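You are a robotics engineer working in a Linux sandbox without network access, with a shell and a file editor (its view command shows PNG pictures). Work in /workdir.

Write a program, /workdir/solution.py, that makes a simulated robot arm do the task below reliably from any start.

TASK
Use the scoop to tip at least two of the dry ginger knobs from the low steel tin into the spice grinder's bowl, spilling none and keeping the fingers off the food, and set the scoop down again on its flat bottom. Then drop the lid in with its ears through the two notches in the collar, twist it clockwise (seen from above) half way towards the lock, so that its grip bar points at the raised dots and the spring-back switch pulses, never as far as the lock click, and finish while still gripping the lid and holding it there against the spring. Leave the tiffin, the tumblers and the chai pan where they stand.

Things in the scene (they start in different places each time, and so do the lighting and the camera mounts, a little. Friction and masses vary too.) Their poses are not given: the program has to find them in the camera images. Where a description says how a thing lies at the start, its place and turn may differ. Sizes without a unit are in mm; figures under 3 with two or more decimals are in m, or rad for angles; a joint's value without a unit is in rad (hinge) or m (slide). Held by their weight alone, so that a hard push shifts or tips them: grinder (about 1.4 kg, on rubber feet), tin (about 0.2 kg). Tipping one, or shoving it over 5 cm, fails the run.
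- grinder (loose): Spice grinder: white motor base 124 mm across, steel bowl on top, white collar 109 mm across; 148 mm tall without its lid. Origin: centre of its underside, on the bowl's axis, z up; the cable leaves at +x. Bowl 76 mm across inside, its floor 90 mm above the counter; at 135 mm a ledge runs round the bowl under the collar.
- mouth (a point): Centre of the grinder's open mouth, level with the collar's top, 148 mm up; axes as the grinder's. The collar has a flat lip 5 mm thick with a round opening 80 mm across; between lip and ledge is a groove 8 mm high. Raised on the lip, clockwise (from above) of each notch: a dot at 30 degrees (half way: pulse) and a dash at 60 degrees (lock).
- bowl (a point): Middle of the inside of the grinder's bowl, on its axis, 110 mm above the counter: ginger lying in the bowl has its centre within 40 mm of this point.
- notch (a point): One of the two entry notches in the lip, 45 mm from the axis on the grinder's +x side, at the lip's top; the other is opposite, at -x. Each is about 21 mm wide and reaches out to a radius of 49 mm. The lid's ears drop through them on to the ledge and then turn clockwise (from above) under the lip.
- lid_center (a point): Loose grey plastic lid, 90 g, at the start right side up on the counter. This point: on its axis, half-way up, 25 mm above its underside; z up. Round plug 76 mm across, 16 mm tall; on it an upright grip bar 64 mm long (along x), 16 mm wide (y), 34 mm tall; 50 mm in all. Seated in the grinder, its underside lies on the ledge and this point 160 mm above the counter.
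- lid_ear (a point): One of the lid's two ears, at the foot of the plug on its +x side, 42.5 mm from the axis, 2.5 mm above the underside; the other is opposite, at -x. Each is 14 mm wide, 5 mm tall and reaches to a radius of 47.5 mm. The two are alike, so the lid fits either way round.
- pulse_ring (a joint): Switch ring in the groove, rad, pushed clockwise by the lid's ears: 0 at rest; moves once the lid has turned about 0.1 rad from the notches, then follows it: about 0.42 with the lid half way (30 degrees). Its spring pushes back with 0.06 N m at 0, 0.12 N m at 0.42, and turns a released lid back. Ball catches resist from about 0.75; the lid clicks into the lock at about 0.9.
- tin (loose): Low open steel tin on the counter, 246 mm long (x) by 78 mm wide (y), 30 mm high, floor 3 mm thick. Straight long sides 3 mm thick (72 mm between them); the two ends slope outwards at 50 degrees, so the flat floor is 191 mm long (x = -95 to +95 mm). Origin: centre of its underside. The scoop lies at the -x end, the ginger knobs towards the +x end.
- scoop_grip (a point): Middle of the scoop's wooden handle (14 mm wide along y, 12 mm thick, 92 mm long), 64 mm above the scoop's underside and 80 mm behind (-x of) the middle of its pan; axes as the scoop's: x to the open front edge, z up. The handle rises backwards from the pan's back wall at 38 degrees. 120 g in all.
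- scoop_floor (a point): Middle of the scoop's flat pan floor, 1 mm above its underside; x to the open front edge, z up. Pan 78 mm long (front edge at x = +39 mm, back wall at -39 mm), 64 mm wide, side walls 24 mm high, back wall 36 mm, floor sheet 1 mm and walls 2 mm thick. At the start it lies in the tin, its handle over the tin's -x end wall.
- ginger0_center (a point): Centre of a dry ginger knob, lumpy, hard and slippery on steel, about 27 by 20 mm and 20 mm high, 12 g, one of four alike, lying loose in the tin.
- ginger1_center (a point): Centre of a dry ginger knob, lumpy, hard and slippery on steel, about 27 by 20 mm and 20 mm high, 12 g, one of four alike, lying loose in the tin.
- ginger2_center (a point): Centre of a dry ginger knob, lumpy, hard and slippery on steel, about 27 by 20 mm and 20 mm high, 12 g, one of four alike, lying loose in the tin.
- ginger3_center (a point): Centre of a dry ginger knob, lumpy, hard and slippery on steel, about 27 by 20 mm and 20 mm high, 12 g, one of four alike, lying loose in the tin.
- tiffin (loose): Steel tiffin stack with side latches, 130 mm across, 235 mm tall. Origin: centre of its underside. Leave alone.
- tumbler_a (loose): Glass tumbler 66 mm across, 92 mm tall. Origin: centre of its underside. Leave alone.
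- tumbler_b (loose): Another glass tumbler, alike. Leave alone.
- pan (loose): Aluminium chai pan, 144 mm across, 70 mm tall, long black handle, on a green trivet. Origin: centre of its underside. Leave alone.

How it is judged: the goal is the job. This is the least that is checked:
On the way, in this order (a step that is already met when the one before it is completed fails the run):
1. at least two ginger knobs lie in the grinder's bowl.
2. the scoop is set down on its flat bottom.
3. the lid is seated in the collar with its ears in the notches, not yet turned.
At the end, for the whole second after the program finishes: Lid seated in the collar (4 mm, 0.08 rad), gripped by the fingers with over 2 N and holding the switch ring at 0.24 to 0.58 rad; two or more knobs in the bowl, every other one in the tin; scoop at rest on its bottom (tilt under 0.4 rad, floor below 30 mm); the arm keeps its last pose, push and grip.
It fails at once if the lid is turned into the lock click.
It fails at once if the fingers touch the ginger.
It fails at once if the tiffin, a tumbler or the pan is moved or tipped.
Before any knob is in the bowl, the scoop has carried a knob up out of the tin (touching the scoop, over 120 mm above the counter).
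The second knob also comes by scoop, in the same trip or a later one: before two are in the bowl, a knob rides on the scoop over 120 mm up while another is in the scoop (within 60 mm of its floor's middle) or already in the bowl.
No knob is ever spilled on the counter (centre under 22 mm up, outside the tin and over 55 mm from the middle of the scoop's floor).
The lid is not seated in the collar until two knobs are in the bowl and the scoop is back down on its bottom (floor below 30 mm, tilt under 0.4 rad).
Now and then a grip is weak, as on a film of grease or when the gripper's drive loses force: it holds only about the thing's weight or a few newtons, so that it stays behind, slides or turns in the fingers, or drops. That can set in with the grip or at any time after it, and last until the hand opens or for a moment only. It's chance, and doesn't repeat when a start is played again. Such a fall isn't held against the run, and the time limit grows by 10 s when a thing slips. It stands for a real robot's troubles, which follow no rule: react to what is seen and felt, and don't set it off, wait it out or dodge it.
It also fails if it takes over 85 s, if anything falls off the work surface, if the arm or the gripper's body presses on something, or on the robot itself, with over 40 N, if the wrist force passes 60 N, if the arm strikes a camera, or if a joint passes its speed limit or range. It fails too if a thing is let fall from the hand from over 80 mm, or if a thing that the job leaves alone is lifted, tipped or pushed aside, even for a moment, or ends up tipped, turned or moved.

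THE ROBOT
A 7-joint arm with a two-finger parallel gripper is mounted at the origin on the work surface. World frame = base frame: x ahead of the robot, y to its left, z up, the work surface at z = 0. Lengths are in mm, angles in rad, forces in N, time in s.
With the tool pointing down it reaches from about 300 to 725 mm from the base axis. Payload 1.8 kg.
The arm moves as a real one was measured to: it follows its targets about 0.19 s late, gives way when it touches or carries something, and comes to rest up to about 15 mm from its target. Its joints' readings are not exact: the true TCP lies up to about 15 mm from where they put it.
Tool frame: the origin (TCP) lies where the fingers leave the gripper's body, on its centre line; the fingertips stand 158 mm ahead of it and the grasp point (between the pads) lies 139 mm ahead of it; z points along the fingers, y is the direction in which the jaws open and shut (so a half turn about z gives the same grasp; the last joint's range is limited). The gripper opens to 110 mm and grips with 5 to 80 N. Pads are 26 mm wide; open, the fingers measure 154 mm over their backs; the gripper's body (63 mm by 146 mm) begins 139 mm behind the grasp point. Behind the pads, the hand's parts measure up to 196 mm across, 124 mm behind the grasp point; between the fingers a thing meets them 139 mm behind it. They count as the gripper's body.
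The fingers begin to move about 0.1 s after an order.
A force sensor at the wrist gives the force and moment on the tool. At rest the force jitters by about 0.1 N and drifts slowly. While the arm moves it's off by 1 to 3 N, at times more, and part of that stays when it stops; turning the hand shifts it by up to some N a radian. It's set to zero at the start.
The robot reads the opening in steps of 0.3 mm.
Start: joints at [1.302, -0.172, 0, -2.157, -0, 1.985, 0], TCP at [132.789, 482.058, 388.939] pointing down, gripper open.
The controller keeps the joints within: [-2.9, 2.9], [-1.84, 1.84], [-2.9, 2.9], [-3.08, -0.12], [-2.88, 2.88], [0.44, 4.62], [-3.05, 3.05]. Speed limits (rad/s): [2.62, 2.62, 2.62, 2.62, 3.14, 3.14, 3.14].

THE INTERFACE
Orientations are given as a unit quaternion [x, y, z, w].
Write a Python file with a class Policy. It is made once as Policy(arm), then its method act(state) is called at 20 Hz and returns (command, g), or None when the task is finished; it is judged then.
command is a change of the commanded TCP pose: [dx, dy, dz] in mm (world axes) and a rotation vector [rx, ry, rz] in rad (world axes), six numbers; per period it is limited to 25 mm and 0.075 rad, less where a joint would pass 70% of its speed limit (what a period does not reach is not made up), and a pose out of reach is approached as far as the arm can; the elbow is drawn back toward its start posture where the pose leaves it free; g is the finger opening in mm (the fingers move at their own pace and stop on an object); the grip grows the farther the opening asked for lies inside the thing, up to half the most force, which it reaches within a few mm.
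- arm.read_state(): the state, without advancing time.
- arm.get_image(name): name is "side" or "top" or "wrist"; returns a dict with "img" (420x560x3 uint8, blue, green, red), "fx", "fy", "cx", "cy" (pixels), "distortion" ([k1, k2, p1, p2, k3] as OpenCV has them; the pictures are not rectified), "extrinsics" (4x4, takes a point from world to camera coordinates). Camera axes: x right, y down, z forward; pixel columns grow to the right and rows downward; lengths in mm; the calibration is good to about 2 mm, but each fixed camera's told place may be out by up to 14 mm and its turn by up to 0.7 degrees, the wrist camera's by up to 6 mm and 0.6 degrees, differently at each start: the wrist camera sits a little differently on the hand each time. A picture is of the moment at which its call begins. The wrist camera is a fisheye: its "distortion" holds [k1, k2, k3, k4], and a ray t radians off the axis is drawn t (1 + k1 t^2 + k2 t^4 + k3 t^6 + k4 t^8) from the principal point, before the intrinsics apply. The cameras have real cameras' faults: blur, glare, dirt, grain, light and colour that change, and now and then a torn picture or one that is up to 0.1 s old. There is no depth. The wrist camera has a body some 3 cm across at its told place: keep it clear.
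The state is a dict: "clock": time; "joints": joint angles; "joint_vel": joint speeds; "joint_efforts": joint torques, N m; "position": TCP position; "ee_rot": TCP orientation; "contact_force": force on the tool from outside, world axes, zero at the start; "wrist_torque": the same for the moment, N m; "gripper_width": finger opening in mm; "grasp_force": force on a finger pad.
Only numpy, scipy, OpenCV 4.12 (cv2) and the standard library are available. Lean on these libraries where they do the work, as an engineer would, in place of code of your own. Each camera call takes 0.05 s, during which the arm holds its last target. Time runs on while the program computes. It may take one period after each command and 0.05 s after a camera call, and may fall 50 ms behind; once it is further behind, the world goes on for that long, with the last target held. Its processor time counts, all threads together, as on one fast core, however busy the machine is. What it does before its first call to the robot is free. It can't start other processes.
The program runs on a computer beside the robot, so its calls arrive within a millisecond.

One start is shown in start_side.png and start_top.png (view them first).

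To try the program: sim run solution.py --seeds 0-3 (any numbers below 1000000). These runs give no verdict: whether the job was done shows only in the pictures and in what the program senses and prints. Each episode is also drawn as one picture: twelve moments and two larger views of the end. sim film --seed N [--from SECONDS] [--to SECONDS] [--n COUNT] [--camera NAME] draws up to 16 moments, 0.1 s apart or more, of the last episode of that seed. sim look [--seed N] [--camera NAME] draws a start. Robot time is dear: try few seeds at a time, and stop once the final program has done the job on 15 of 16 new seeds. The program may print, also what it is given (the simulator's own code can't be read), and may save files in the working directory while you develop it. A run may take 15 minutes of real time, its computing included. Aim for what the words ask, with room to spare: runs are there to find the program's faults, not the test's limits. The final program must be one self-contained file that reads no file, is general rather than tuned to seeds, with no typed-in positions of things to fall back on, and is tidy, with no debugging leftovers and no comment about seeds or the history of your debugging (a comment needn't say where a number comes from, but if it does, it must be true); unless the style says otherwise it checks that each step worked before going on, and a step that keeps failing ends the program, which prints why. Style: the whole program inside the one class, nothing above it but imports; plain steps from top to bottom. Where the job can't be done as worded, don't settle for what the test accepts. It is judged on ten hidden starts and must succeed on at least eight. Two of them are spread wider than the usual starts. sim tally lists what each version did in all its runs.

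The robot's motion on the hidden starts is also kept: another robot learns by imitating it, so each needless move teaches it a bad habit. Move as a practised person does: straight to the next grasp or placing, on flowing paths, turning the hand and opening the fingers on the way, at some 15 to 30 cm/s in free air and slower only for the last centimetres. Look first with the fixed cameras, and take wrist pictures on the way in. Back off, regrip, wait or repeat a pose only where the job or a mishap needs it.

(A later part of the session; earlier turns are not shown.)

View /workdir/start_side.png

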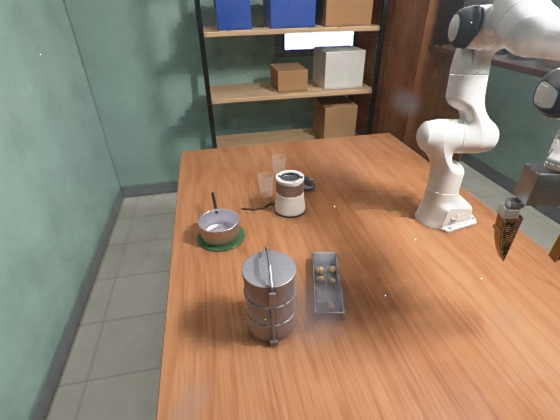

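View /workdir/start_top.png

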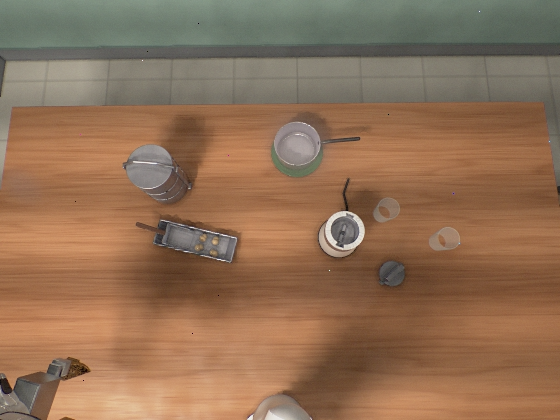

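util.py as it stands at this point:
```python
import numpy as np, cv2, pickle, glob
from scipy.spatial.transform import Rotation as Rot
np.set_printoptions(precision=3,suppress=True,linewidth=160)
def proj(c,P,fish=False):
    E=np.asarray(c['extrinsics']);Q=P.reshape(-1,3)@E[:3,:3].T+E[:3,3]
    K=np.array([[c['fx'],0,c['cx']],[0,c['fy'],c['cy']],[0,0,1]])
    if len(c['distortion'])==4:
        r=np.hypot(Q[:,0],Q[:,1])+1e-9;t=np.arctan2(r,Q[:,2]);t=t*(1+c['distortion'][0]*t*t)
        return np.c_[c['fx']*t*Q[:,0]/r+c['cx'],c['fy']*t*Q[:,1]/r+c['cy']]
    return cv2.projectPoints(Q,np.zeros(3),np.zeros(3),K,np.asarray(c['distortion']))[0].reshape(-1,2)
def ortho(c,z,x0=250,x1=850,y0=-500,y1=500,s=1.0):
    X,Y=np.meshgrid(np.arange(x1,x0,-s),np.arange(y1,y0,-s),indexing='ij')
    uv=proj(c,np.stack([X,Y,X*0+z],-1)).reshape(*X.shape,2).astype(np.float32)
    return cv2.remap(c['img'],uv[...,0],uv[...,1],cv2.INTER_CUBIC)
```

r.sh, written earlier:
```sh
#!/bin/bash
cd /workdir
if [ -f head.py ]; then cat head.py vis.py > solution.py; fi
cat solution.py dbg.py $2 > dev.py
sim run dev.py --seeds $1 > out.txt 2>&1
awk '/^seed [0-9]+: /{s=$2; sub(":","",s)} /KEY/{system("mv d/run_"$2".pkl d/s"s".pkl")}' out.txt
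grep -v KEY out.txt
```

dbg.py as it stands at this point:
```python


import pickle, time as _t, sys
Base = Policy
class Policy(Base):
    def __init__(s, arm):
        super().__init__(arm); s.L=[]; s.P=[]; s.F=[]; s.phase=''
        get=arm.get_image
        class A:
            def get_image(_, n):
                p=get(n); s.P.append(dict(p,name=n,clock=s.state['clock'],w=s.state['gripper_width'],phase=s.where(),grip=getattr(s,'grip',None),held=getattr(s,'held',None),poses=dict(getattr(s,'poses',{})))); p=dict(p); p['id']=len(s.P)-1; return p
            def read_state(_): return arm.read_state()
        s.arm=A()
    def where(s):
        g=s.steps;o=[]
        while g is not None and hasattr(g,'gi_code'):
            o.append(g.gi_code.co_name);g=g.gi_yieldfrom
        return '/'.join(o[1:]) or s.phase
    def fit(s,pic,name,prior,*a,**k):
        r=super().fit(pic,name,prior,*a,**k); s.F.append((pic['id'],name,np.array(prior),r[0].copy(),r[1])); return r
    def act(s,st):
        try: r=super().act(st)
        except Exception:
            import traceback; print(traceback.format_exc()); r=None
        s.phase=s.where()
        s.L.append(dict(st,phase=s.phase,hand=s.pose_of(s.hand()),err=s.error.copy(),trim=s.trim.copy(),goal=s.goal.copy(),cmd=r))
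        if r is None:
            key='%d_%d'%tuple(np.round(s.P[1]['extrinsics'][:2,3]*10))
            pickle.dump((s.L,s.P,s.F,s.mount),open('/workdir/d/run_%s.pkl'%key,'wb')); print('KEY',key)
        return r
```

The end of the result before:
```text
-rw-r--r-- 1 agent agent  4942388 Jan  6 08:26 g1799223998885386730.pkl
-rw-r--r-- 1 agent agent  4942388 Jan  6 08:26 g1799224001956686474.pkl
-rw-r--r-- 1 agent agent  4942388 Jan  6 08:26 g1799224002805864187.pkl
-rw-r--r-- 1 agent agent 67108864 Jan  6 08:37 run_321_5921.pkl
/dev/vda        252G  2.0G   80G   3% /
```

```bash
cd /workdir; rm d/run_*; python3 - <<'E'
s=open('dbg.py').read()
s=s.replace("""            pickle.dump((s.L,s.P,s.F,s.mount),open('/workdir/d/run_%s.pkl'%key,'wb')); print('KEY',key)""",
"""            os.makedirs('/workdir/d/run_'+key,exist_ok=True)
            for i in range(0,len(s.P),50): pickle.dump(s.P[i:i+50],open('/workdir/d/run_%s/p%04d.pkl'%(key,i),'wb'))
            pickle.dump((s.L,s.F,s.mount),open('/workdir/d/run_%s/log.pkl'%key,'wb')); print('KEY',key)""").replace("import pickle,","import os,pickle,")
open('dbg.py','w').write(s)
E
sed -i 's|^awk.*|awk '"'"'/^seed [0-9]+: /{s=$2; sub(":","",s)} /^ *KEY/{system("rm -rf d/s"s"; mv d/run_"$2" d/s"s)}'"'"' out.txt|' r.sh
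sed -i '/print(name, score/d;/print(self.poses)/d' head.py
cat > an.py <<'E'
from util import *
import sys,os
exec(open('solution.py').read())
v=Policy(None)
def load(s):
    L,F,v.mount=pickle.load(open(f'd/s{s}/log.pkl','rb'))
    P=sum([pickle.load(open(f,'rb')) for f in sorted(glob.glob(f'd/s{s}/p*.pkl'))],[])
    return L,P,F
def deg(p): return np.r_[p[:3],np.degrees(p[3:])]
def f(a,w=6,d=1): return ' '.join('%*.*f'%(w,d,x) for x in a)
def prep(p): return v.prepare(dict(p),p['w'] if p['name']=='wrist' else None)
def draw(p,items=(),Z=2,box=(190,10,200,290),txt=''):
    pic=prep(p)
    im=cv2.resize(pic['img'],None,fx=Z,fy=Z,interpolation=cv2.INTER_CUBIC)
    g=max(1,220/np.percentile(pic['img'],99));im=cv2.convertScaleAbs(im,alpha=g)
    for n,q in items:
        _,uv,nn,lk=v.visible_edges(pic,n,q)
        for u,l in zip(uv,lk): cv2.circle(im,tuple(np.round((u+.5)*Z-.5).astype(int)),1,(255,0,0) if l[0] else (0,255,0) if l[1] else (0,0,255),-1)
    x,y,W,H=box;im=im[int(y*Z):int(y*Z)+int(H*Z),int(x*Z):int(x*Z)+int(W*Z)].copy()
    cv2.putText(im,'%.2f %s'%(p['clock'],txt),(3,14),0,.5,(0,0,0),3);cv2.putText(im,'%.2f %s'%(p['clock'],txt),(3,14),0,.5,(255,255,255),1)
    return im
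def grid(O,n,fn='m.png'):
    O=O+[O[0]*0]*(-len(O)%n);cv2.imwrite(fn,np.vstack([np.hstack(O[i:i+n]) for i in range(0,len(O),n)]))
if __name__=='__main__':
    c=sys.argv[1];L,P,F=load(sys.argv[2]);a=sys.argv[3:]
    t0,t1=(float(a[0]),float(a[1])) if a else (0,999)
    if c=='fits':
        for i,n,pr,q,sh in F:
            if t0<=P[i]['clock']<=t1: print(i,'%5.2f'%P[i]['clock'],P[i]['phase'].ljust(22),n.ljust(8),f(deg(q),7),' %.2f'%sh,' |',f(deg(q-pr)[:5],5))
    if c=='log':
        for l in L[::int(a[2]) if len(a)>2 else 4]:
            if t0<=l['clock']<=t1: print('%5.2f'%l['clock'],l['phase'][:18].ljust(18),f(deg(l['hand'])),'|e',f(deg(l['err']),4),'|t',f(deg(l['trim'])[[0,1,2,4]],4),'|F',f(l['contact_force'],4),f(l['wrist_torque'],5,2),'|%.1f %.1f'%(l['gripper_width'],l['grasp_force']))
    if c=='pics':
        I=[i for i,p in enumerate(P) if t0<=p['clock']<=t1 and p['name']=='wrist'];n=int(a[2]) if len(a)>2 else 15
        if len(I)>n: I=[I[k] for k in np.linspace(0,len(I)-1,n).round().astype(int)]
        grid([draw(P[i],[(x[1],x[3]) for x in F if x[0]==i],txt=str(i)) for i in I],5)
E
time ./r.sh 1-3
```

```text
seed 1: ran (32.99 s, 0.44 s of it while the program computed)
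  peaks (forces smoothed over 0.04 s; joint_speed as a share of its limit): {'wrist_N': 9.75, 'joint_speed': 0.44}
  printed:
seed 2: ran (33.72 s, 0.53 s of it while the program computed)
  peaks (forces smoothed over 0.04 s; joint_speed as a share of its limit): {'wrist_N': 10.14, 'joint_speed': 0.44}
  printed:
seed 3: ran (32.3 s, 0.25 s of it while the program computed)
  peaks (forces smoothed over 0.04 s; joint_speed as a share of its limit): {'wrist_N': 8.03, 'joint_speed': 0.48}
  printed:
seed 1 drawn, picture: /workdir/pics/film_17_1.png
seed 2 drawn, picture: /workdir/pics/film_17_2.png
seed 3 drawn, picture: /workdir/pics/film_17_3.png
3 run

real	3m42.646s
user	0m0.080s
sys	0m0.036s
```

```bash
cd /workdir; python3 an.py fits 1; python3 an.py log 1 0 40 5;  python3 an.py pics 1 3.5 14.5 15
```

View /workdir/m.png

```text
1  0.00                        tin        517.3   327.0     0.0    88.2    -0.0    -0.0  0.90  |  -2.7  -1.0   0.0  -1.8  -0.0
3  3.24 grip_scoop/glide       tin        541.9   317.1    15.8   266.0     0.2     0.0  0.98  |  -3.4   0.1  15.8   1.8   0.2
3  3.24 grip_scoop/glide       scoop      539.0   365.6    18.9   -94.3     0.2     0.0  0.58  |  -0.4   0.6   0.0  -0.3  -0.0
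4  3.44 grip_scoop/glide       tin        543.5   316.0    14.8   266.3     0.3     0.0  0.99  |   1.6  -1.2  -1.1   0.3   0.1
4  3.44 grip_scoop/glide       scoop      540.6   364.8    18.0   -94.5     0.3     0.0  0.53  |   1.5  -0.8   0.0  -0.2  -0.0
5  3.64 grip_scoop/glide       tin        545.0   314.6    14.2   266.4     0.4     0.0  0.99  |   1.5  -1.4  -0.5   0.2   0.1
5  3.64 grip_scoop/glide       scoop      541.8   364.0    17.6   -95.0     0.4     0.0  0.48  |   1.2  -0.8   0.0  -0.4  -0.0
6  3.74 grip_scoop/glide       tin        545.4   313.8    13.6   266.4     0.4     0.0  0.99  |   0.3  -0.8  -0.6  -0.0   0.0
6  3.74 grip_scoop/glide       scoop      542.5   363.4    17.0   -95.6     0.4     0.0  0.54  |   0.7  -0.5   0.0  -0.7  -0.0
7  3.94 grip_scoop/glide       tin        546.0   312.6    11.9   266.5     0.6     0.0  0.98  |   0.7  -1.2  -1.7   0.2   0.2
7  3.94 grip_scoop/glide       scoop      542.7   362.4    15.4   -95.4     0.6     0.0  0.49  |   0.2  -1.0   0.0   0.2  -0.0
8  4.14 grip_scoop/glide       tin        546.6   312.4    10.9   266.9     0.8     0.0  0.99  |   0.6  -0.2  -1.0   0.4   0.2
8  4.14 grip_scoop/glide       scoop      542.7   362.4    14.6   -95.1     0.8     0.0  0.39  |  -0.0   0.0  -0.0   0.3   0.0
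9  4.34 grip_scoop/glide       tin        546.1   312.6     9.7   266.8     0.9     0.0  0.98  |  -0.5   0.2  -1.2  -0.1   0.1
9  4.34 grip_scoop/glide       scoop      542.2   362.5    13.4   -95.4     0.9     0.0  0.43  |  -0.5   0.1   0.0  -0.3  -0.0
10  4.54 grip_scoop/glide       tin        545.5   312.8     7.9   266.6     1.2     0.0  0.99  |  -0.6   0.1  -1.8  -0.1   0.3
10  4.54 grip_scoop/glide       scoop      541.7   362.6    11.9   -95.6     1.2     0.0  0.46  |  -0.6   0.1  -0.0  -0.3   0.0
11  6.49 grip_scoop/close_on/pause tin        544.5   311.9     6.9   266.7     1.1     0.1  1.00  |  -1.0  -0.8  -1.0   0.1  -0.0
35 11.04 pour/glide             grinder    487.8    -6.7     1.1    25.5    -0.0    -0.0  0.73  |  -1.4  -3.6  -5.7  -4.5  -0.0
36 11.24 pour/glide             grinder    487.5    -8.0    -1.1    25.3    -0.0    -0.0  0.69  |  -0.2  -1.3  -2.2  -0.3  -0.0
37 11.44 pour/glide             grinder    487.6    -6.3    -0.7    25.3    -0.0    -0.0  0.64  |   0.1   1.7   0.4   0.0   0.0
68 21.09 grip_lid/glide         lid        562.8  -375.7     6.5   -39.2    -0.0     0.0  0.75  |  -0.5  -0.6  -0.4   0.8  -0.0
69 21.29 grip_lid/glide         lid        561.6  -375.2     5.7   -38.8    -0.0     0.0  0.72  |  -1.1   0.5  -0.8   0.4  -0.0
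70 21.49 grip_lid/glide         lid        560.6  -375.1     5.2   -38.7     0.0     0.0  0.66  |  -1.0   0.1  -0.5   0.2   0.0
71 21.69 grip_lid/glide         lid        559.8  -374.8     4.7   -39.0     0.0     0.0  0.64  |  -0.8   0.3  -0.5  -0.3   0.0
72 21.89 grip_lid/glide         lid        558.5  -375.6     1.0   -38.9     0.0     0.0  0.58  |  -1.3  -0.8  -3.7   0.1  -0.0
73 22.09 grip_lid/glide         lid        558.8  -373.9     2.0   -38.2     0.0     0.0  0.60  |   0.4   1.7   1.0   0.7   0.0
74 22.29 grip_lid/glide         lid        558.8  -373.2     1.9   -38.3     0.0     0.0  0.62  |  -0.1   0.7  -0.1  -0.1   0.0
75 22.49 grip_lid/glide         lid        559.1  -372.4     2.1   -38.3     0.0     0.0  0.63  |   0.3   0.9   0.2  -0.0   0.0
76 24.44 grip_lid/close_on/pause lid        559.1  -367.6     1.9   -40.6     0.1    -0.2  0.41  |   1.3   4.3  -0.2  -2.3  -0.1
77 24.64 seat_lid/glide         lid        559.8  -366.4     3.0   -41.4     0.0    -0.2  0.64  |   1.0   1.0   0.5  -0.8  -0.0
78 24.84 seat_lid/glide         lid        561.7  -367.8    11.2   -41.9    -0.6    -0.2  0.47  |  -0.6   0.3  -0.1  -0.6  -0.1
79 25.04 seat_lid/glide         lid        561.6  -366.6    40.6   -40.2    -0.6    -0.2  0.35  |   1.7  -0.0  -0.2   1.5   0.0
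87 26.59 seat_lid/glide         grinder    485.1    -6.6     2.1    25.1    -0.0    -0.0  0.20  |  -2.5  -0.3   2.8  -0.3   0.0
88 26.79 seat_lid/glide         grinder    487.4    -6.7    -0.3    25.7    -0.0    -0.0  0.19  |  -0.1  -0.4   0.4   0.4  -0.0
89 26.99 seat_lid/glide         grinder    487.4    -6.1    -1.0    26.6    -0.0    -0.0  0.22  |  -0.2   0.2  -0.3   1.3  -0.0
90 27.19 seat_lid/glide         grinder    487.2    -4.7    -0.7    25.0    -0.0    -0.0  0.21  |  -0.4   1.6  -0.0  -0.4  -0.0
91 27.39 seat_lid/glide         grinder    487.7    -7.3    -0.5    24.4    -0.0    -0.0  0.25  |   0.1  -1.0   0.2  -0.9   0.0
92 27.59 seat_lid/glide         grinder    487.7    -7.9    -0.8    27.8    -0.0    -0.0  0.24  |   0.1  -1.6  -0.1   2.5   0.0
93 27.79 seat_lid/glide         grinder    487.4    -6.5    -1.1    24.5    -0.0    -0.0  0.22  |  -0.2  -0.3  -0.4  -0.8  -0.0
 0.00 grip_scoop/glide    132.8  482.1  249.8   74.6    0.0    0.0 |e  0.0  0.0  0.0  0.0  0.0  0.0 |t  0.0  0.0  0.0  0.0 |F  0.0  0.0  0.0  0.00 -0.00  0.00 |110.4 0.0
 0.84 grip_scoop/glide    133.3  481.9  249.8   74.4    0.0   -0.0 |e  0.8  0.1 -0.3 -0.4 -0.1  0.0 |t  0.1  0.0 -0.0 -0.0 |F -0.3  0.2  0.2  0.01  0.04  0.01 |65.0 0.0
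 1.09 grip_scoop/glide    141.9  479.6  248.7   70.5    0.1    0.0 |e  2.3  2.4 -1.6 -0.8 -0.5 -0.0 |t  0.7  0.4 -0.4 -0.1 |F -1.2  0.4  0.3 -0.02  0.04  0.01 |44.1 0.0
 1.34 grip_scoop/glide    161.2  479.6  244.3   62.3   -0.6    0.2 |e  2.6  2.2 -1.7 -0.9 -0.6 -0.2 |t  1.2  0.9 -0.7 -0.2 |F  0.0 -0.1  0.8 -0.01  0.02  0.00 |44.1 0.0
 1.59 grip_scoop/glide    187.6  479.9  237.3   50.6   -1.5    0.4 |e  4.1  1.8 -1.2 -1.1 -0.7 -0.4 |t  1.6  1.1 -0.9 -0.3 |F -1.6  1.2 -0.7 -0.04  0.06  0.01 |44.1 0.0
 1.84 grip_scoop/glide    221.9  477.7  228.0   36.0   -2.8    0.1 |e  4.7  3.7 -0.0 -1.3 -0.8 -0.1 |t  1.9  1.3 -0.9 -0.3 |F -1.0  0.2  2.0 -0.03  0.09  0.01 |44.1 0.0
 2.09 grip_scoop/glide    259.5  473.3  216.8   19.2   -4.3   -0.2 |e  7.2  7.9  1.8 -1.5 -0.8  0.2 |t  2.3  1.7 -0.8 -0.4 |F -1.1 -0.2 -0.5 -0.03  0.17  0.01 |44.1 0.0
 2.34 grip_scoop/glide    301.2  472.2  208.1    0.9   -6.1   -0.3 |e  8.8  8.7  0.5 -1.6 -0.7  0.3 |t  2.9  2.2 -0.8 -0.4 |F -2.2  0.7  0.5  0.04  0.24 -0.00 |44.1 0.0
 2.59 grip_scoop/glide    346.2  475.9  197.6  -17.8   -7.9    0.4 |e  8.0  4.8  0.6 -1.7 -0.6 -0.4 |t  3.4  2.6 -0.7 -0.5 |F -2.3  1.6 -0.1  0.16  0.25 -0.01 |44.1 0.0
 2.84 grip_scoop/glide    388.6  475.5  187.0  -36.1   -9.2    0.2 |e  8.4  4.8  1.3 -1.6 -0.9 -0.2 |t  3.9  3.0 -0.6 -0.5 |F -2.2  0.7 -0.1  0.27  0.25 -0.02 |44.1 0.0
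 3.09 grip_scoop/glide    431.9  472.5  179.3  -52.9  -11.6    0.0 |e  4.5  7.6 -0.1 -1.6 -0.0 -0.0 |t  4.5  3.5 -0.6 -0.6 |F -2.8  1.6 -1.5  0.42  0.17 -0.03 |44.1 0.0
 3.39 grip_scoop/glide    474.2  471.7  170.2  -69.6  -13.6    0.1 |e  2.0  8.1 -0.3 -1.8  0.5 -0.1 |t  4.8  4.5 -0.7 -0.5 |F -1.5  1.6 -0.3  0.58 -0.03 -0.01 |44.1 0.0
 3.74 grip_scoop/glide    512.4  467.5  170.2  -84.5  -15.0   -0.5 |e  9.7  6.2  1.4 -2.2  0.7  0.5 |t  5.9  5.7 -0.5 -0.4 |F -1.5  2.2 -0.7  0.54 -0.01 -0.07 |44.1 0.0
 4.09 grip_scoop/glide    540.8  462.8  168.8  -91.8  -15.8   -0.9 |e  9.2  2.5 -1.6 -3.1  1.2  1.0 |t  9.5  7.4 -0.4 -0.0 |F -1.6  2.5 -0.3  0.57 -0.19 -0.04 |44.1 0.0
 4.44 grip_scoop/glide    556.5  467.7  139.8  -93.6  -14.8    0.7 |e -5.2 -11.9 -5.4 -1.9  0.3 -0.6 |t  9.8  5.6 -1.9  0.3 |F -1.8  2.8  0.4  0.72 -0.23 -0.03 |44.1 0.0
 4.74 grip_scoop/settle/  557.1  456.9  100.5  -94.1  -14.6    0.2 |e -6.9 -10.0  0.7 -1.2  0.4 -0.2 |t  6.7  2.2 -2.5  0.4 |F -1.1  2.6 -0.4  0.57 -0.17 -0.05 |44.1 0.0
 4.99 grip_scoop/settle/  550.7  448.7   78.9  -94.5  -14.1   -0.2 |e -1.2 -6.7  2.9 -1.0  0.1  0.3 |t  4.4 -2.7 -1.1  0.6 |F -2.3  2.2 -0.4  0.59 -0.20 -0.05 |44.1 0.0
 5.24 grip_scoop/settle   545.0  441.9   77.1  -94.8  -13.8   -0.5 |e  4.4 -1.0  0.4 -0.8 -0.0  0.5 |t  6.4 -5.0  0.3  0.6 |F -2.0  3.0 -0.6  0.54 -0.18 -0.05 |44.1 0.0
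 5.49 grip_scoop/settle   545.3  441.4   80.6  -94.7  -13.8   -0.2 |e  4.1 -0.4 -3.1 -0.9 -0.1  0.2 |t  9.7 -5.2 -1.5  0.5 |F -1.7  2.8 -0.3  0.59 -0.20 -0.04 |44.1 0.0
 5.74 grip_scoop/settle   546.0  439.9   79.1  -94.7  -13.8   -0.2 |e  3.3  1.0 -1.6 -0.9 -0.0  0.3 |t 12.5 -5.0 -3.1  0.5 |F -2.2  2.8 -0.2  0.55 -0.18 -0.05 |44.1 0.0
 5.99 grip_scoop/close_o  546.9  439.5   78.6  -94.7  -13.8   -0.1 |e  2.5  1.4 -1.2 -0.9 -0.0  0.2 |t 14.5 -3.9 -4.1  0.5 |F -2.5  2.5 -0.2  0.55 -0.19 -0.05 |44.1 0.0
 6.24 grip_scoop/close_o  546.7  440.1   78.3  -94.7  -13.9   -0.0 |e  2.6  0.8 -0.8 -0.9  0.0  0.1 |t 15.0 -3.1 -4.8  0.5 |F -2.4  2.8  0.8  0.50 -0.09 -0.10 |11.7 40.0
 6.49 scoop_up/glide      546.6  440.3   78.0  -94.7  -13.9    0.0 |e  2.7  0.7 -0.5 -0.9  0.1  0.0 |t 15.0 -2.6 -5.2  0.5 |F -2.6  2.8  1.8  0.39 -0.07 -0.09 |11.7 40.0
 6.84 scoop_up/glide      547.2  440.0   78.1  -94.8  -13.7    0.0 |e  1.8 -4.5 -0.4 -0.4  0.1 -0.0 |t 15.0 -2.9 -5.2  0.5 |F -4.6  3.8  3.1  0.38  0.70 -0.35 |11.7 40.0
 7.14 scoop_up/glide      552.7  427.2   79.2  -94.1  -12.0    0.7 |e -5.1 -18.1 -0.7  1.0 -0.4 -0.8 |t 13.9 -6.2 -5.2  0.5 |F -3.5  7.2  4.1  1.04  0.51 -0.28 |11.7 40.0
 7.49 scoop_up/glide      549.7  388.8   79.9  -92.6  -11.5    0.2 |e -3.6 -8.3 -1.4  0.2 -0.3 -0.3 |t 11.3 -10.4 -5.2  0.5 |F -2.4  4.5  4.0  0.70  0.08 -0.16 |11.7 40.0
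 7.84 scoop_up/glide      546.3  358.2   79.8  -92.3  -11.5    0.3 |e -1.8 -5.2 -1.9 -0.1 -0.4 -0.3 |t 10.1 -14.0 -5.2  0.5 |F -2.8  5.7  4.0  0.70 -0.08 -0.09 |11.7 40.0
 8.14 scoop_up/glide      544.2  335.4   79.8  -92.3  -11.5    0.1 |e -0.8 -0.8 -2.2 -0.1 -0.4 -0.1 |t  9.2 -15.0 -5.2  0.5 |F -1.7  4.6  3.5  0.60 -0.20 -0.04 |11.7 40.0
 8.54 scoop_up/glide      542.1  327.1   79.5  -92.3  -11.6    0.1 |e  1.0  1.6 -2.1 -0.1 -0.3 -0.2 |t  9.6 -14.2 -5.2  0.5 |F -1.9  4.7  3.1  0.60 -0.27 -0.01 |11.7 40.0
 8.84 scoop_up/glide      539.6  325.2   78.5  -91.4  -12.6   -0.1 |e  3.5  4.2 -2.7 -1.0 -2.1 -0.1 |t 10.5 -12.9 -5.2  0.5 |F -1.2  4.0  1.3  1.24 -0.49  0.06 |11.7 40.0
 9.19 scoop_up/glide      534.1  324.5   72.0  -90.6  -20.5   -1.6 |e  9.0  5.4 -2.4 -1.7 -3.2  1.3 |t 13.2 -10.6 -5.2  0.5 |F -1.5  4.5  4.1  0.76 -0.28 -0.02 |11.7 40.0
 9.54 pour/glide          535.3  326.8   64.7  -90.2  -29.2   -2.3 |e  7.7  0.6 -1.9 -2.0 -2.9  1.8 |t 15.0 -9.6 -5.4  0.3 |F -2.6  4.8  1.6  1.25 -0.08 -0.17 |11.7 40.0
 9.89 pour/glide          539.4  326.5   63.9  -90.5  -32.7   -1.6 |e  3.5  0.3 11.6 -1.8 -0.8  1.2 |t 15.0 -9.8 -4.7 -0.4 |F -2.9  2.7 -2.6  1.76 -0.04 -0.25 |11.7 40.0
10.24 pour/glide          545.7  328.5  115.1  -91.8  -31.5   -0.2 |e -2.7 -1.1 22.8 -0.5  0.0 -0.2 |t 14.9 -9.8 -3.3 -0.4 |F -1.6  2.5 -0.6  1.44 -0.22 -0.01 |11.7 40.0
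10.59 pour/glide          545.7  325.1  193.7  -92.0  -29.5    0.7 |e -4.0 -2.0  9.7 -0.3  0.1 -1.1 |t 14.0 -10.0 -1.4 -0.4 |F -1.4  2.8 -1.6  1.40 -0.13 -0.06 |11.7 40.0
10.89 pour/glide          540.3  293.7  225.6  -92.5  -28.6    0.1 |e -9.4 -13.6 -2.8  0.1  0.7 -0.5 |t 12.7 -11.3 -0.9 -0.4 |F -2.3  4.2 -1.2  1.47 -0.13 -0.10 |11.7 40.0
11.24 pour/glide          527.8  217.8  224.6  -92.8  -27.6   -0.4 |e -16.3 -14.9 -1.9  0.5  1.4  0.1 |t 11.4 -12.6 -1.3 -0.2 |F -1.8  4.7 -1.3  1.45 -0.23 -0.06 |11.7 40.0
11.59 pour/glide          503.0  144.0  220.2  -92.7  -26.0   -0.7 |e -7.8 -1.2 -3.8  0.4  0.9  0.3 |t  7.9 -14.6 -2.8  0.3 |F -3.1  1.5 -1.9  1.08 -0.21 -0.05 |11.7 40.0
11.94 pour/glide          490.0  132.0  215.5  -92.0  -23.7    0.1 |e  3.5  4.4  3.6 -0.4  1.4 -0.5 |t  8.4 -12.4 -2.8  0.5 |F -2.2  2.7 -1.9  1.25 -0.11 -0.08 |11.7 40.0
12.29 pour/glide          497.6  118.0  234.6  -92.4  -13.2    1.0 |e -5.0  2.7  3.8 -0.0  4.8 -1.1 |t  7.9 -12.2 -1.9  0.9 |F -1.6  3.7 -1.3  0.70 -0.14 -0.05 |11.7 40.0
12.64 pour/glide          491.2   89.8  256.7  -92.7    1.7    1.4 |e  0.2 12.0 -1.4  0.3  2.1 -1.3 |t  7.1 -10.4 -1.7  1.4 |F -1.9  0.9 -0.4 -0.21 -0.05 -0.05 |11.7 40.0
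12.99 pour/glide          486.0   76.4  268.5  -92.3   14.4    1.7 |e  4.0  2.1  2.7 -0.1  1.7 -1.3 |t  7.8 -9.4 -1.5  1.7 |F -1.3  1.6 -0.6 -0.44  0.00 -0.03 |11.7 40.0
13.29 pour/glide          489.4   49.3  277.1  -92.3   24.8    3.3 |e -0.6  7.3  3.4  0.0  1.6 -2.8 |t  8.0 -7.7 -0.6  2.2 |F -1.3  1.7 -0.8 -1.30  0.03 -0.08 |11.7 40.0
13.64 pour/glide          481.8   40.9  284.4  -91.7   33.4    3.5 |e  6.3  1.4 -0.3 -0.5 -0.6 -2.9 |t 10.7 -5.2 -0.2  2.3 |F -2.1  0.7 -1.2 -1.55  0.14 -0.01 |11.7 40.0
13.99 set_scoop_down/gli  485.3   42.8  284.0  -91.9   33.6    2.0 |e  2.7 -0.9  0.2 -0.4 -0.6 -1.4 |t 14.5 -5.6  0.2  1.7 |F -1.8  1.6 -0.6 -1.49  0.08 -0.02 |11.7 40.0
14.34 set_scoop_down/gli  488.4   56.9  283.1  -91.0   30.7    1.0 |e  0.7  4.3  0.8 -1.2 -2.7 -0.5 |t 14.6 -5.4  0.3  1.6 |F -2.6  0.0  0.3 -1.50  0.01 -0.02 |11.7 40.0
14.69 set_scoop_down/gli  483.9  125.0  278.2  -90.8   15.0   -1.1 |e  7.1 12.5 -5.0 -1.6 -6.3  1.3 |t 14.9 -4.9  0.2  1.4 |F -1.4  2.3 -0.3 -0.53 -0.18 -0.05 |11.7 40.0
15.04 set_scoop_down/gli  474.3  217.9  260.1  -90.8    0.4   -1.0 |e  4.9  6.7 -5.6 -1.6 -4.5  1.0 |t 15.0 -4.0 -0.6  1.2 |F -1.7  2.6 -0.6  0.03 -0.16 -0.06 |11.7 40.0
15.39 set_scoop_down/gli  455.2  300.8  238.2  -90.9   -6.3   -1.7 |e  3.8  6.9 -3.0 -1.5 -3.0  1.6 |t 15.0 -3.5 -0.8  1.0 |F -1.2  2.0  0.2  0.32 -0.22 -0.05 |11.7 40.0
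15.69 set_scoop_down/gli  437.9  365.0  199.5  -90.8  -10.4   -2.0 |e  6.0  3.4 -11.3 -1.6 -2.8  1.9 |t 15.0 -2.9 -1.8  0.8 |F -2.5  3.5 -1.5  0.67 -0.20 -0.05 |11.7 40.0
16.04 set_scoop_down/gli  428.3  397.1  126.5  -90.9  -14.3   -3.1 |e  8.5 -0.5 -4.8 -1.5 -0.7  2.9 |t 15.0 -2.4 -3.1  0.5 |F -2.2  3.0 -3.2  0.87 -0.28 -0.07 |11.7 40.0
16.39 set_scoop_down/gli  436.7  399.8   83.8  -91.4  -14.7   -2.5 |e  0.2 -3.2 -0.6 -1.0 -0.3  2.3 |t 15.0 -4.2 -3.1  0.5 |F -1.5  2.8 -1.9  0.79 -0.32 -0.04 |11.7 40.0
16.74 set_scoop_down/gli  436.5  400.4   73.9  -91.5  -15.0   -1.0 |e  0.4 -3.8 -2.7 -0.9  0.0  0.8 |t 14.7 -6.3 -3.1  0.5 |F -2.7  2.7  3.4  0.14 -0.02 -0.12 |11.7 40.0
17.04 set_scoop_down/gli  435.9  400.6   73.3  -91.6  -15.0   -0.5 |e  1.0 -3.9 -9.1 -0.8 -0.0  0.3 |t 15.0 -9.3 -3.1  0.5 |F -5.0  3.9  8.2  0.16  0.78 -0.39 |11.7 40.0
17.34 set_scoop_down/rel  436.0  400.1   72.5  -91.5  -14.8   -0.2 |e  0.9 -3.4 -8.5 -0.8 -0.2 -0.0 |t 15.0 -12.1 -3.1  0.5 |F -2.4  3.3 -0.2  0.75 -0.12 -0.06 |20.9 0.0
17.59 grip_lid/glide      437.6  389.4   63.3  -92.1  -15.2   -0.2 |e -0.8  7.2  0.7 -0.3  0.2 -0.0 |t 14.7 -9.7 -3.2  0.6 |F -1.9  2.1 -1.0  0.55 -0.15 -0.04 |43.8 0.0
17.84 grip_lid/glide      439.2  395.3   69.8  -92.0  -14.4    0.5 |e -2.3  1.3  5.9 -0.4  0.6 -0.6 |t 14.4 -8.0 -2.6  0.7 |F -2.2  3.3 -1.7  0.67 -0.09 -0.06 |44.1 0.0
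18.09 grip_lid/glide      446.4  403.3  114.1  -92.3  -10.3    1.4 |e -9.5 -6.8  8.9 -0.1  1.2 -1.5 |t 13.5 -8.5 -1.5  0.8 |F -0.7  2.6 -0.8  0.54 -0.08 -0.05 |44.1 0.0
18.34 grip_lid/glide      452.1  394.5  179.5  -91.8   -4.2    2.0 |e -13.5 -7.5  0.5  0.1  0.8 -2.1 |t 12.2 -9.8 -0.9  1.0 |F -1.1  3.3  1.1  0.25 -0.04 -0.04 |44.1 0.0
18.59 grip_lid/glide      454.4  364.6  218.9  -90.2   -0.5    2.1 |e -11.5 -2.1 -5.5  0.2  0.4 -2.1 |t 10.1 -11.0 -1.9  1.1 |F -2.5  3.0  1.1  0.07 -0.03 -0.04 |44.1 0.0
18.84 grip_lid/glide      454.2  322.4  218.0  -87.6   -0.6    0.9 |e -4.5  1.7 -2.6  0.2  0.6 -0.9 |t  8.8 -10.8 -2.9  1.2 |F -2.6  3.3  0.3  0.08 -0.04 -0.05 |44.1 0.0
19.09 grip_lid/glide      461.3  271.8  214.3  -84.1   -0.9   -0.0 |e -2.5  1.5  1.5  0.3  0.9  0.0 |t  8.4 -10.6 -2.8  1.3 |F -2.4  2.5 -0.6  0.11 -0.10 -0.04 |44.1 0.0
19.34 grip_lid/glide      471.8  210.3  216.5  -80.1   -0.3   -0.3 |e -2.1  1.7 -0.3  0.6  0.3  0.3 |t  8.1 -10.5 -2.8  1.3 |F -2.7  2.3 -0.4  0.06 -0.13 -0.04 |44.1 0.0
19.59 grip_lid/glide      481.4  142.7  217.8  -75.6    0.6   -0.5 |e  0.6  0.3 -1.2  0.8 -0.6  0.5 |t  8.1 -10.4 -2.8  1.3 |F -2.6  1.5  0.0  0.01 -0.12 -0.04 |44.1 0.0
19.84 grip_lid/glide      492.5   70.5  218.2  -70.6    1.4   -0.2 |e  2.7 -1.6 -1.1  0.9 -1.4  0.2 |t  8.3 -10.4 -2.9  1.2 |F -1.3  1.3  0.2 -0.03 -0.18 -0.04 |44.1 0.0
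20.09 grip_lid/glide      498.9   -4.3  217.7  -65.2    1.8    0.4 |e  9.8 -3.0 -0.1  0.8 -1.8 -0.4 |t  8.8 -10.6 -3.0  1.1 |F -3.2  2.2 -0.7 -0.06 -0.07 -0.04 |44.1 0.0
20.34 grip_lid/glide      508.7  -79.9  221.1  -59.7    1.0    1.1 |e 13.3 -2.5 -3.0  0.5 -1.0 -1.1 |t  9.5 -10.9 -3.1  1.0 |F -2.3  1.1  0.1 -0.06 -0.05 -0.03 |44.1 0.0
20.59 grip_lid/glide      522.7 -152.4  221.4  -54.6   -0.1    1.1 |e 11.9 -0.9 -2.9  0.3  0.1 -1.1 |t 10.3 -11.0 -3.5  0.9 |F -2.8 -0.1 -0.1 -0.06 -0.04 -0.03 |44.1 0.0
20.84 grip_lid/glide      534.9 -215.7  220.8  -50.1   -0.3    0.8 |e 11.0 -1.6 -1.8  0.3  0.3 -0.8 |t 11.3 -11.2 -3.7  1.0 |F -2.0  0.7  0.4 -0.04 -0.03 -0.03 |44.1 0.0
21.09 grip_lid/glide      544.9 -271.6  221.0  -46.3   -0.2    0.4 |e 10.7 -0.1 -1.8  0.2  0.2 -0.4 |t 12.7 -11.3 -4.0  1.0 |F -2.5  0.2 -0.1 -0.07 -0.03 -0.02 |44.1 0.0
21.44 grip_lid/glide      556.7 -326.4  219.9  -42.2    0.0   -0.1 |e  7.1 -4.6 -0.4  0.2 -0.0  0.1 |t 14.7 -12.0 -4.2  1.0 |F -2.0  0.1  0.2 -0.06 -0.08 -0.03 |44.1 0.0
21.79 grip_lid/glide      558.0 -374.0  216.4  -39.1    0.1   -0.3 |e  3.5  2.4 -0.7 -0.0 -0.1  0.3 |t 15.0 -12.8 -4.3  1.0 |F -2.1  0.6  0.7 -0.14 -0.06 -0.02 |44.1 0.0
22.09 grip_lid/glide      558.2 -377.6  193.8  -38.3    1.3   -0.2 |e  2.4  2.6 -7.9 -0.5 -1.3  0.2 |t 15.0 -11.5 -5.6  0.8 |F -1.9  1.3  1.3 -0.02 -0.05 -0.01 |44.1 0.0
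22.44 grip_lid/glide      559.2 -376.4  131.4  -38.2    1.1   -0.3 |e -0.3  1.4 -6.4 -0.6 -1.1  0.3 |t 14.8 -11.2 -7.2  0.6 |F -1.4  0.7 -0.1 -0.03 -0.06 -0.02 |44.1 0.0
22.74 grip_lid/settle/gl  556.7 -375.6   78.0  -37.9    1.0   -0.4 |e  2.1  1.9 -2.3 -0.3 -1.0  0.4 |t 15.0 -10.6 -8.4  0.2 |F -2.3 -0.1  0.0 -0.05 -0.08 -0.02 |44.1 0.0
22.99 grip_lid/settle/gl  557.9 -372.6   47.1  -37.8    0.6   -0.1 |e  1.1 -0.0  3.3 -0.5 -0.6  0.1 |t 15.0 -10.2 -7.5 -0.2 |F -1.7  1.1 -0.4 -0.01 -0.06 -0.03 |44.1 0.0
23.24 grip_lid/settle     559.8 -372.7   41.4  -37.9    0.1    0.3 |e -0.7  0.3  3.8 -0.4 -0.1 -0.3 |t 14.9 -10.3 -4.6 -0.5 |F -2.2  0.8  0.3 -0.04 -0.04 -0.02 |44.1 0.0
23.49 grip_lid/settle     561.3 -372.0   42.3  -37.9    0.0    0.7 |e -2.2 -0.4  2.8 -0.5 -0.0 -0.7 |t 13.7 -10.2 -2.1 -0.5 |F -2.3  0.5 -0.2 -0.02 -0.02 -0.03 |44.1 0.0
23.74 grip_lid/settle     561.7 -372.6   44.5  -37.5   -0.1    0.4 |e -2.6  0.3  0.6 -0.8  0.1 -0.4 |t 11.8 -10.3 -1.0 -0.5 |F -2.4  0.8 -0.0 -0.02 -0.03 -0.02 |44.1 0.0
23.99 grip_lid/close_on/  561.0 -373.3   44.5  -37.6   -0.1    0.2 |e -1.9  1.0  0.6 -0.8  0.1 -0.2 |t 10.1 -9.7 -0.7 -0.4 |F -2.2  1.3 -0.0 -0.01 -0.02 -0.02 |44.1 0.0
24.24 grip_lid/close_on/  560.4 -373.5   44.7  -37.5   -0.1    0.1 |e -1.3  1.1  0.4 -0.8  0.1 -0.1 |t  9.0 -8.9 -0.2 -0.3 |F -2.3  0.7 -0.7 -0.04 -0.05 -0.02 |13.9 40.0
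24.54 seat_lid/glide      559.7 -372.5   44.8  -37.5    0.0    0.0 |e -0.6  0.2  0.3 -0.8 -0.0 -0.0 |t  8.3 -8.5  0.1 -0.3 |F -2.1  0.7 -0.3 -0.09 -0.04 -0.01 |15.8 3.1
24.84 seat_lid/glide      561.8 -374.0   53.5  -37.4   -0.6    0.1 |e -2.8  1.6  7.7 -0.9  0.6 -0.1 |t  7.9 -8.3  0.9 -0.2 |F -2.3  0.9 -1.7 -0.05 -0.08 -0.03 |15.8 3.1
25.19 seat_lid/glide      560.2 -371.6  120.9  -37.1   -0.6    0.3 |e -1.1 -0.7 10.9 -1.2  0.6 -0.3 |t  7.7 -8.2  2.1 -0.2 |F -1.2  0.3  0.6 -0.02 -0.04 -0.02 |0.5 0.0
25.54 seat_lid/glide      558.2 -365.7  204.5  -36.5   -0.7    0.4 |e -0.3 -0.1  1.6 -0.6  0.7 -0.4 |t  7.6 -8.5  3.1 -0.0 |F -2.3 -0.1 -0.0 -0.05 -0.01 -0.02 |0.5 0.0
25.89 seat_lid/glide      557.7 -326.2  235.7  -29.5   -0.3    0.5 |e -8.3  8.5 -8.1  1.5  0.3 -0.4 |t  7.1 -7.8  2.6  0.1 |F -1.4  1.2 -0.2 -0.03 -0.01 -0.01 |0.5 0.0
26.19 seat_lid/glide      546.1 -255.9  231.6  -17.6    1.1    0.8 |e -9.0  7.8 -4.7  2.7 -1.1 -0.7 |t  6.5 -7.2  2.2  0.0 |F -1.7 -0.6 -0.2 -0.15 -0.08 -0.03 |0.5 0.0
26.54 seat_lid/glide      526.8 -156.9  232.5    0.3    1.1    0.9 |e -6.5  3.7 -6.5  2.6 -1.1 -0.8 |t  5.9 -6.8  1.7 -0.0 |F -2.9  0.8 -0.6  0.09 -0.05 -0.02 |0.5 0.0
26.89 seat_lid/glide      503.9  -70.4  231.1   17.3    1.2    0.1 |e  0.9  2.2 -5.9  1.4 -1.2  0.1 |t  5.7 -6.5  1.0 -0.2 |F -2.7  1.3  1.0  0.14 -0.03  0.01 |0.5 0.0
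27.19 seat_lid/glide      491.1  -22.4  229.2   26.8    1.1   -0.1 |e  5.2  1.0 -4.6  0.6 -1.1  0.5 |t  7.1 -6.1 -0.6 -0.6 |F -1.4  0.6  0.1  0.07 -0.00 -0.01 |0.5 0.0
27.54 seat_lid/glide      488.4   -6.7  217.1   30.5    0.3   -0.2 |e  5.4 -1.7 -5.0 -0.7 -0.2  0.5 |t 10.4 -6.7 -3.7 -0.9 |F -0.6 -0.2  0.2  0.02 -0.00  0.00 |0.5 0.0
27.89 seat_lid/glide      489.4   -9.7  199.6   30.1    0.1    0.1 |e  4.4  1.3 -1.6 -0.4 -0.1  0.3 |t 14.3 -6.5 -6.4 -1.0 |F -1.1 -0.2 -0.3 -0.03 -0.02  0.00 |0.5 0.0
28.14 seat_lid/settle     491.0   -8.3  195.2   30.3    0.1    0.2 |e  2.8 -0.2  2.4 -0.5 -0.1  0.1 |t 15.0 -6.1 -5.3 -1.1 |F -0.7 -0.3  0.6 -0.01 -0.03 -0.00 |0.5 0.0
28.39 seat_lid/settle     491.1   -8.3  195.3   30.2    0.1    0.3 |e  2.7 -0.1  2.3 -0.5 -0.0  0.0 |t 15.0 -6.4 -3.5 -1.1 |F -0.8 -0.6  0.1 -0.03 -0.01 -0.00 |0.5 0.0
28.64 seat_lid/settle     491.6   -8.3  195.8   30.2   -0.0    0.4 |e  2.3 -0.1  1.7 -0.4  0.1 -0.0 |t 15.0 -6.4 -2.0 -1.1 |F -0.9 -0.8 -0.1 -0.04 -0.02 -0.00 |0.5 0.0
28.94 seat_lid/glide      492.4   -7.5  196.8   30.3   -0.2    0.4 |e  1.4 -0.9  0.8 -0.5  0.2 -0.1 |t 15.0 -6.9 -1.6 -1.0 |F -0.9 -0.3  0.1 -0.03 -0.00 -0.01 |0.5 0.0
29.29 seat_lid/glide      492.2   -7.5  196.4   30.2   -0.2    0.5 |e  1.6 -0.9 -5.4 -0.5  0.2 -0.2 |t 15.0 -7.5 -1.6 -0.8 |F -1.2 -0.5  0.1 -0.04 -0.01  0.00 |0.5 0.0
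29.59 seat_lid/glide      491.9   -6.8  184.5   30.3   -0.1    0.7 |e  1.9 -1.6 -5.8 -0.5  0.2 -0.3 |t 15.0 -8.4 -1.6 -0.7 |F -0.3 -0.3 -0.0 -0.04 -0.01  0.01 |0.5 0.0
29.94 seat_lid/glide      492.1   -6.7  173.4   30.3   -0.1    0.8 |e  1.7 -1.8 -2.8 -0.5  0.1 -0.5 |t 15.0 -9.7 -1.6 -0.6 |F -1.0 -0.2 -0.1 -0.05 -0.02 -0.00 |0.5 0.0
30.29 twist/glide         492.7   -6.4  173.5   30.3   -0.2    0.8 |e  1.1 -2.0 -2.9 -0.6  0.2 -0.4 |t 15.0 -10.2 -1.6 -0.5 |F -1.1 -0.5  0.3 -0.05 -0.02 -0.00 |0.5 0.0
30.64 twist/glide         492.7   -7.1  173.5   24.3   -0.1    0.8 |e  0.8 -2.1 -3.0 -1.9  0.1 -0.5 |t 15.0 -10.2 -1.6 -0.5 |F -1.3 -0.1  0.6 -0.04 -0.01 -0.01 |0.5 0.0
30.94 twist/glide         492.7   -7.2  173.5   12.4    0.1    0.8 |e -0.1 -3.4 -3.0 -3.6 -0.0 -0.5 |t 15.0 -10.2 -1.6 -0.5 |F -1.1 -0.6 -0.7 -0.04 -0.02  0.01 |0.5 0.0
31.29 twist/glide         492.5   -8.0  173.3    1.6    0.2    0.6 |e -0.6 -3.3 -2.8 -1.8 -0.2 -0.3 |t 15.0 -10.2 -1.6 -0.5 |F -1.7  0.2  0.3 -0.02 -0.04 -0.01 |0.5 0.0
31.64 twist/glide         492.1   -8.9  172.6    0.2    0.3    0.5 |e -0.2 -2.4 -2.1 -0.5 -0.2 -0.2 |t 15.0 -10.2 -1.6 -0.5 |F -1.7  0.1  0.1 -0.02 -0.04 -0.01 |0.5 0.0
```

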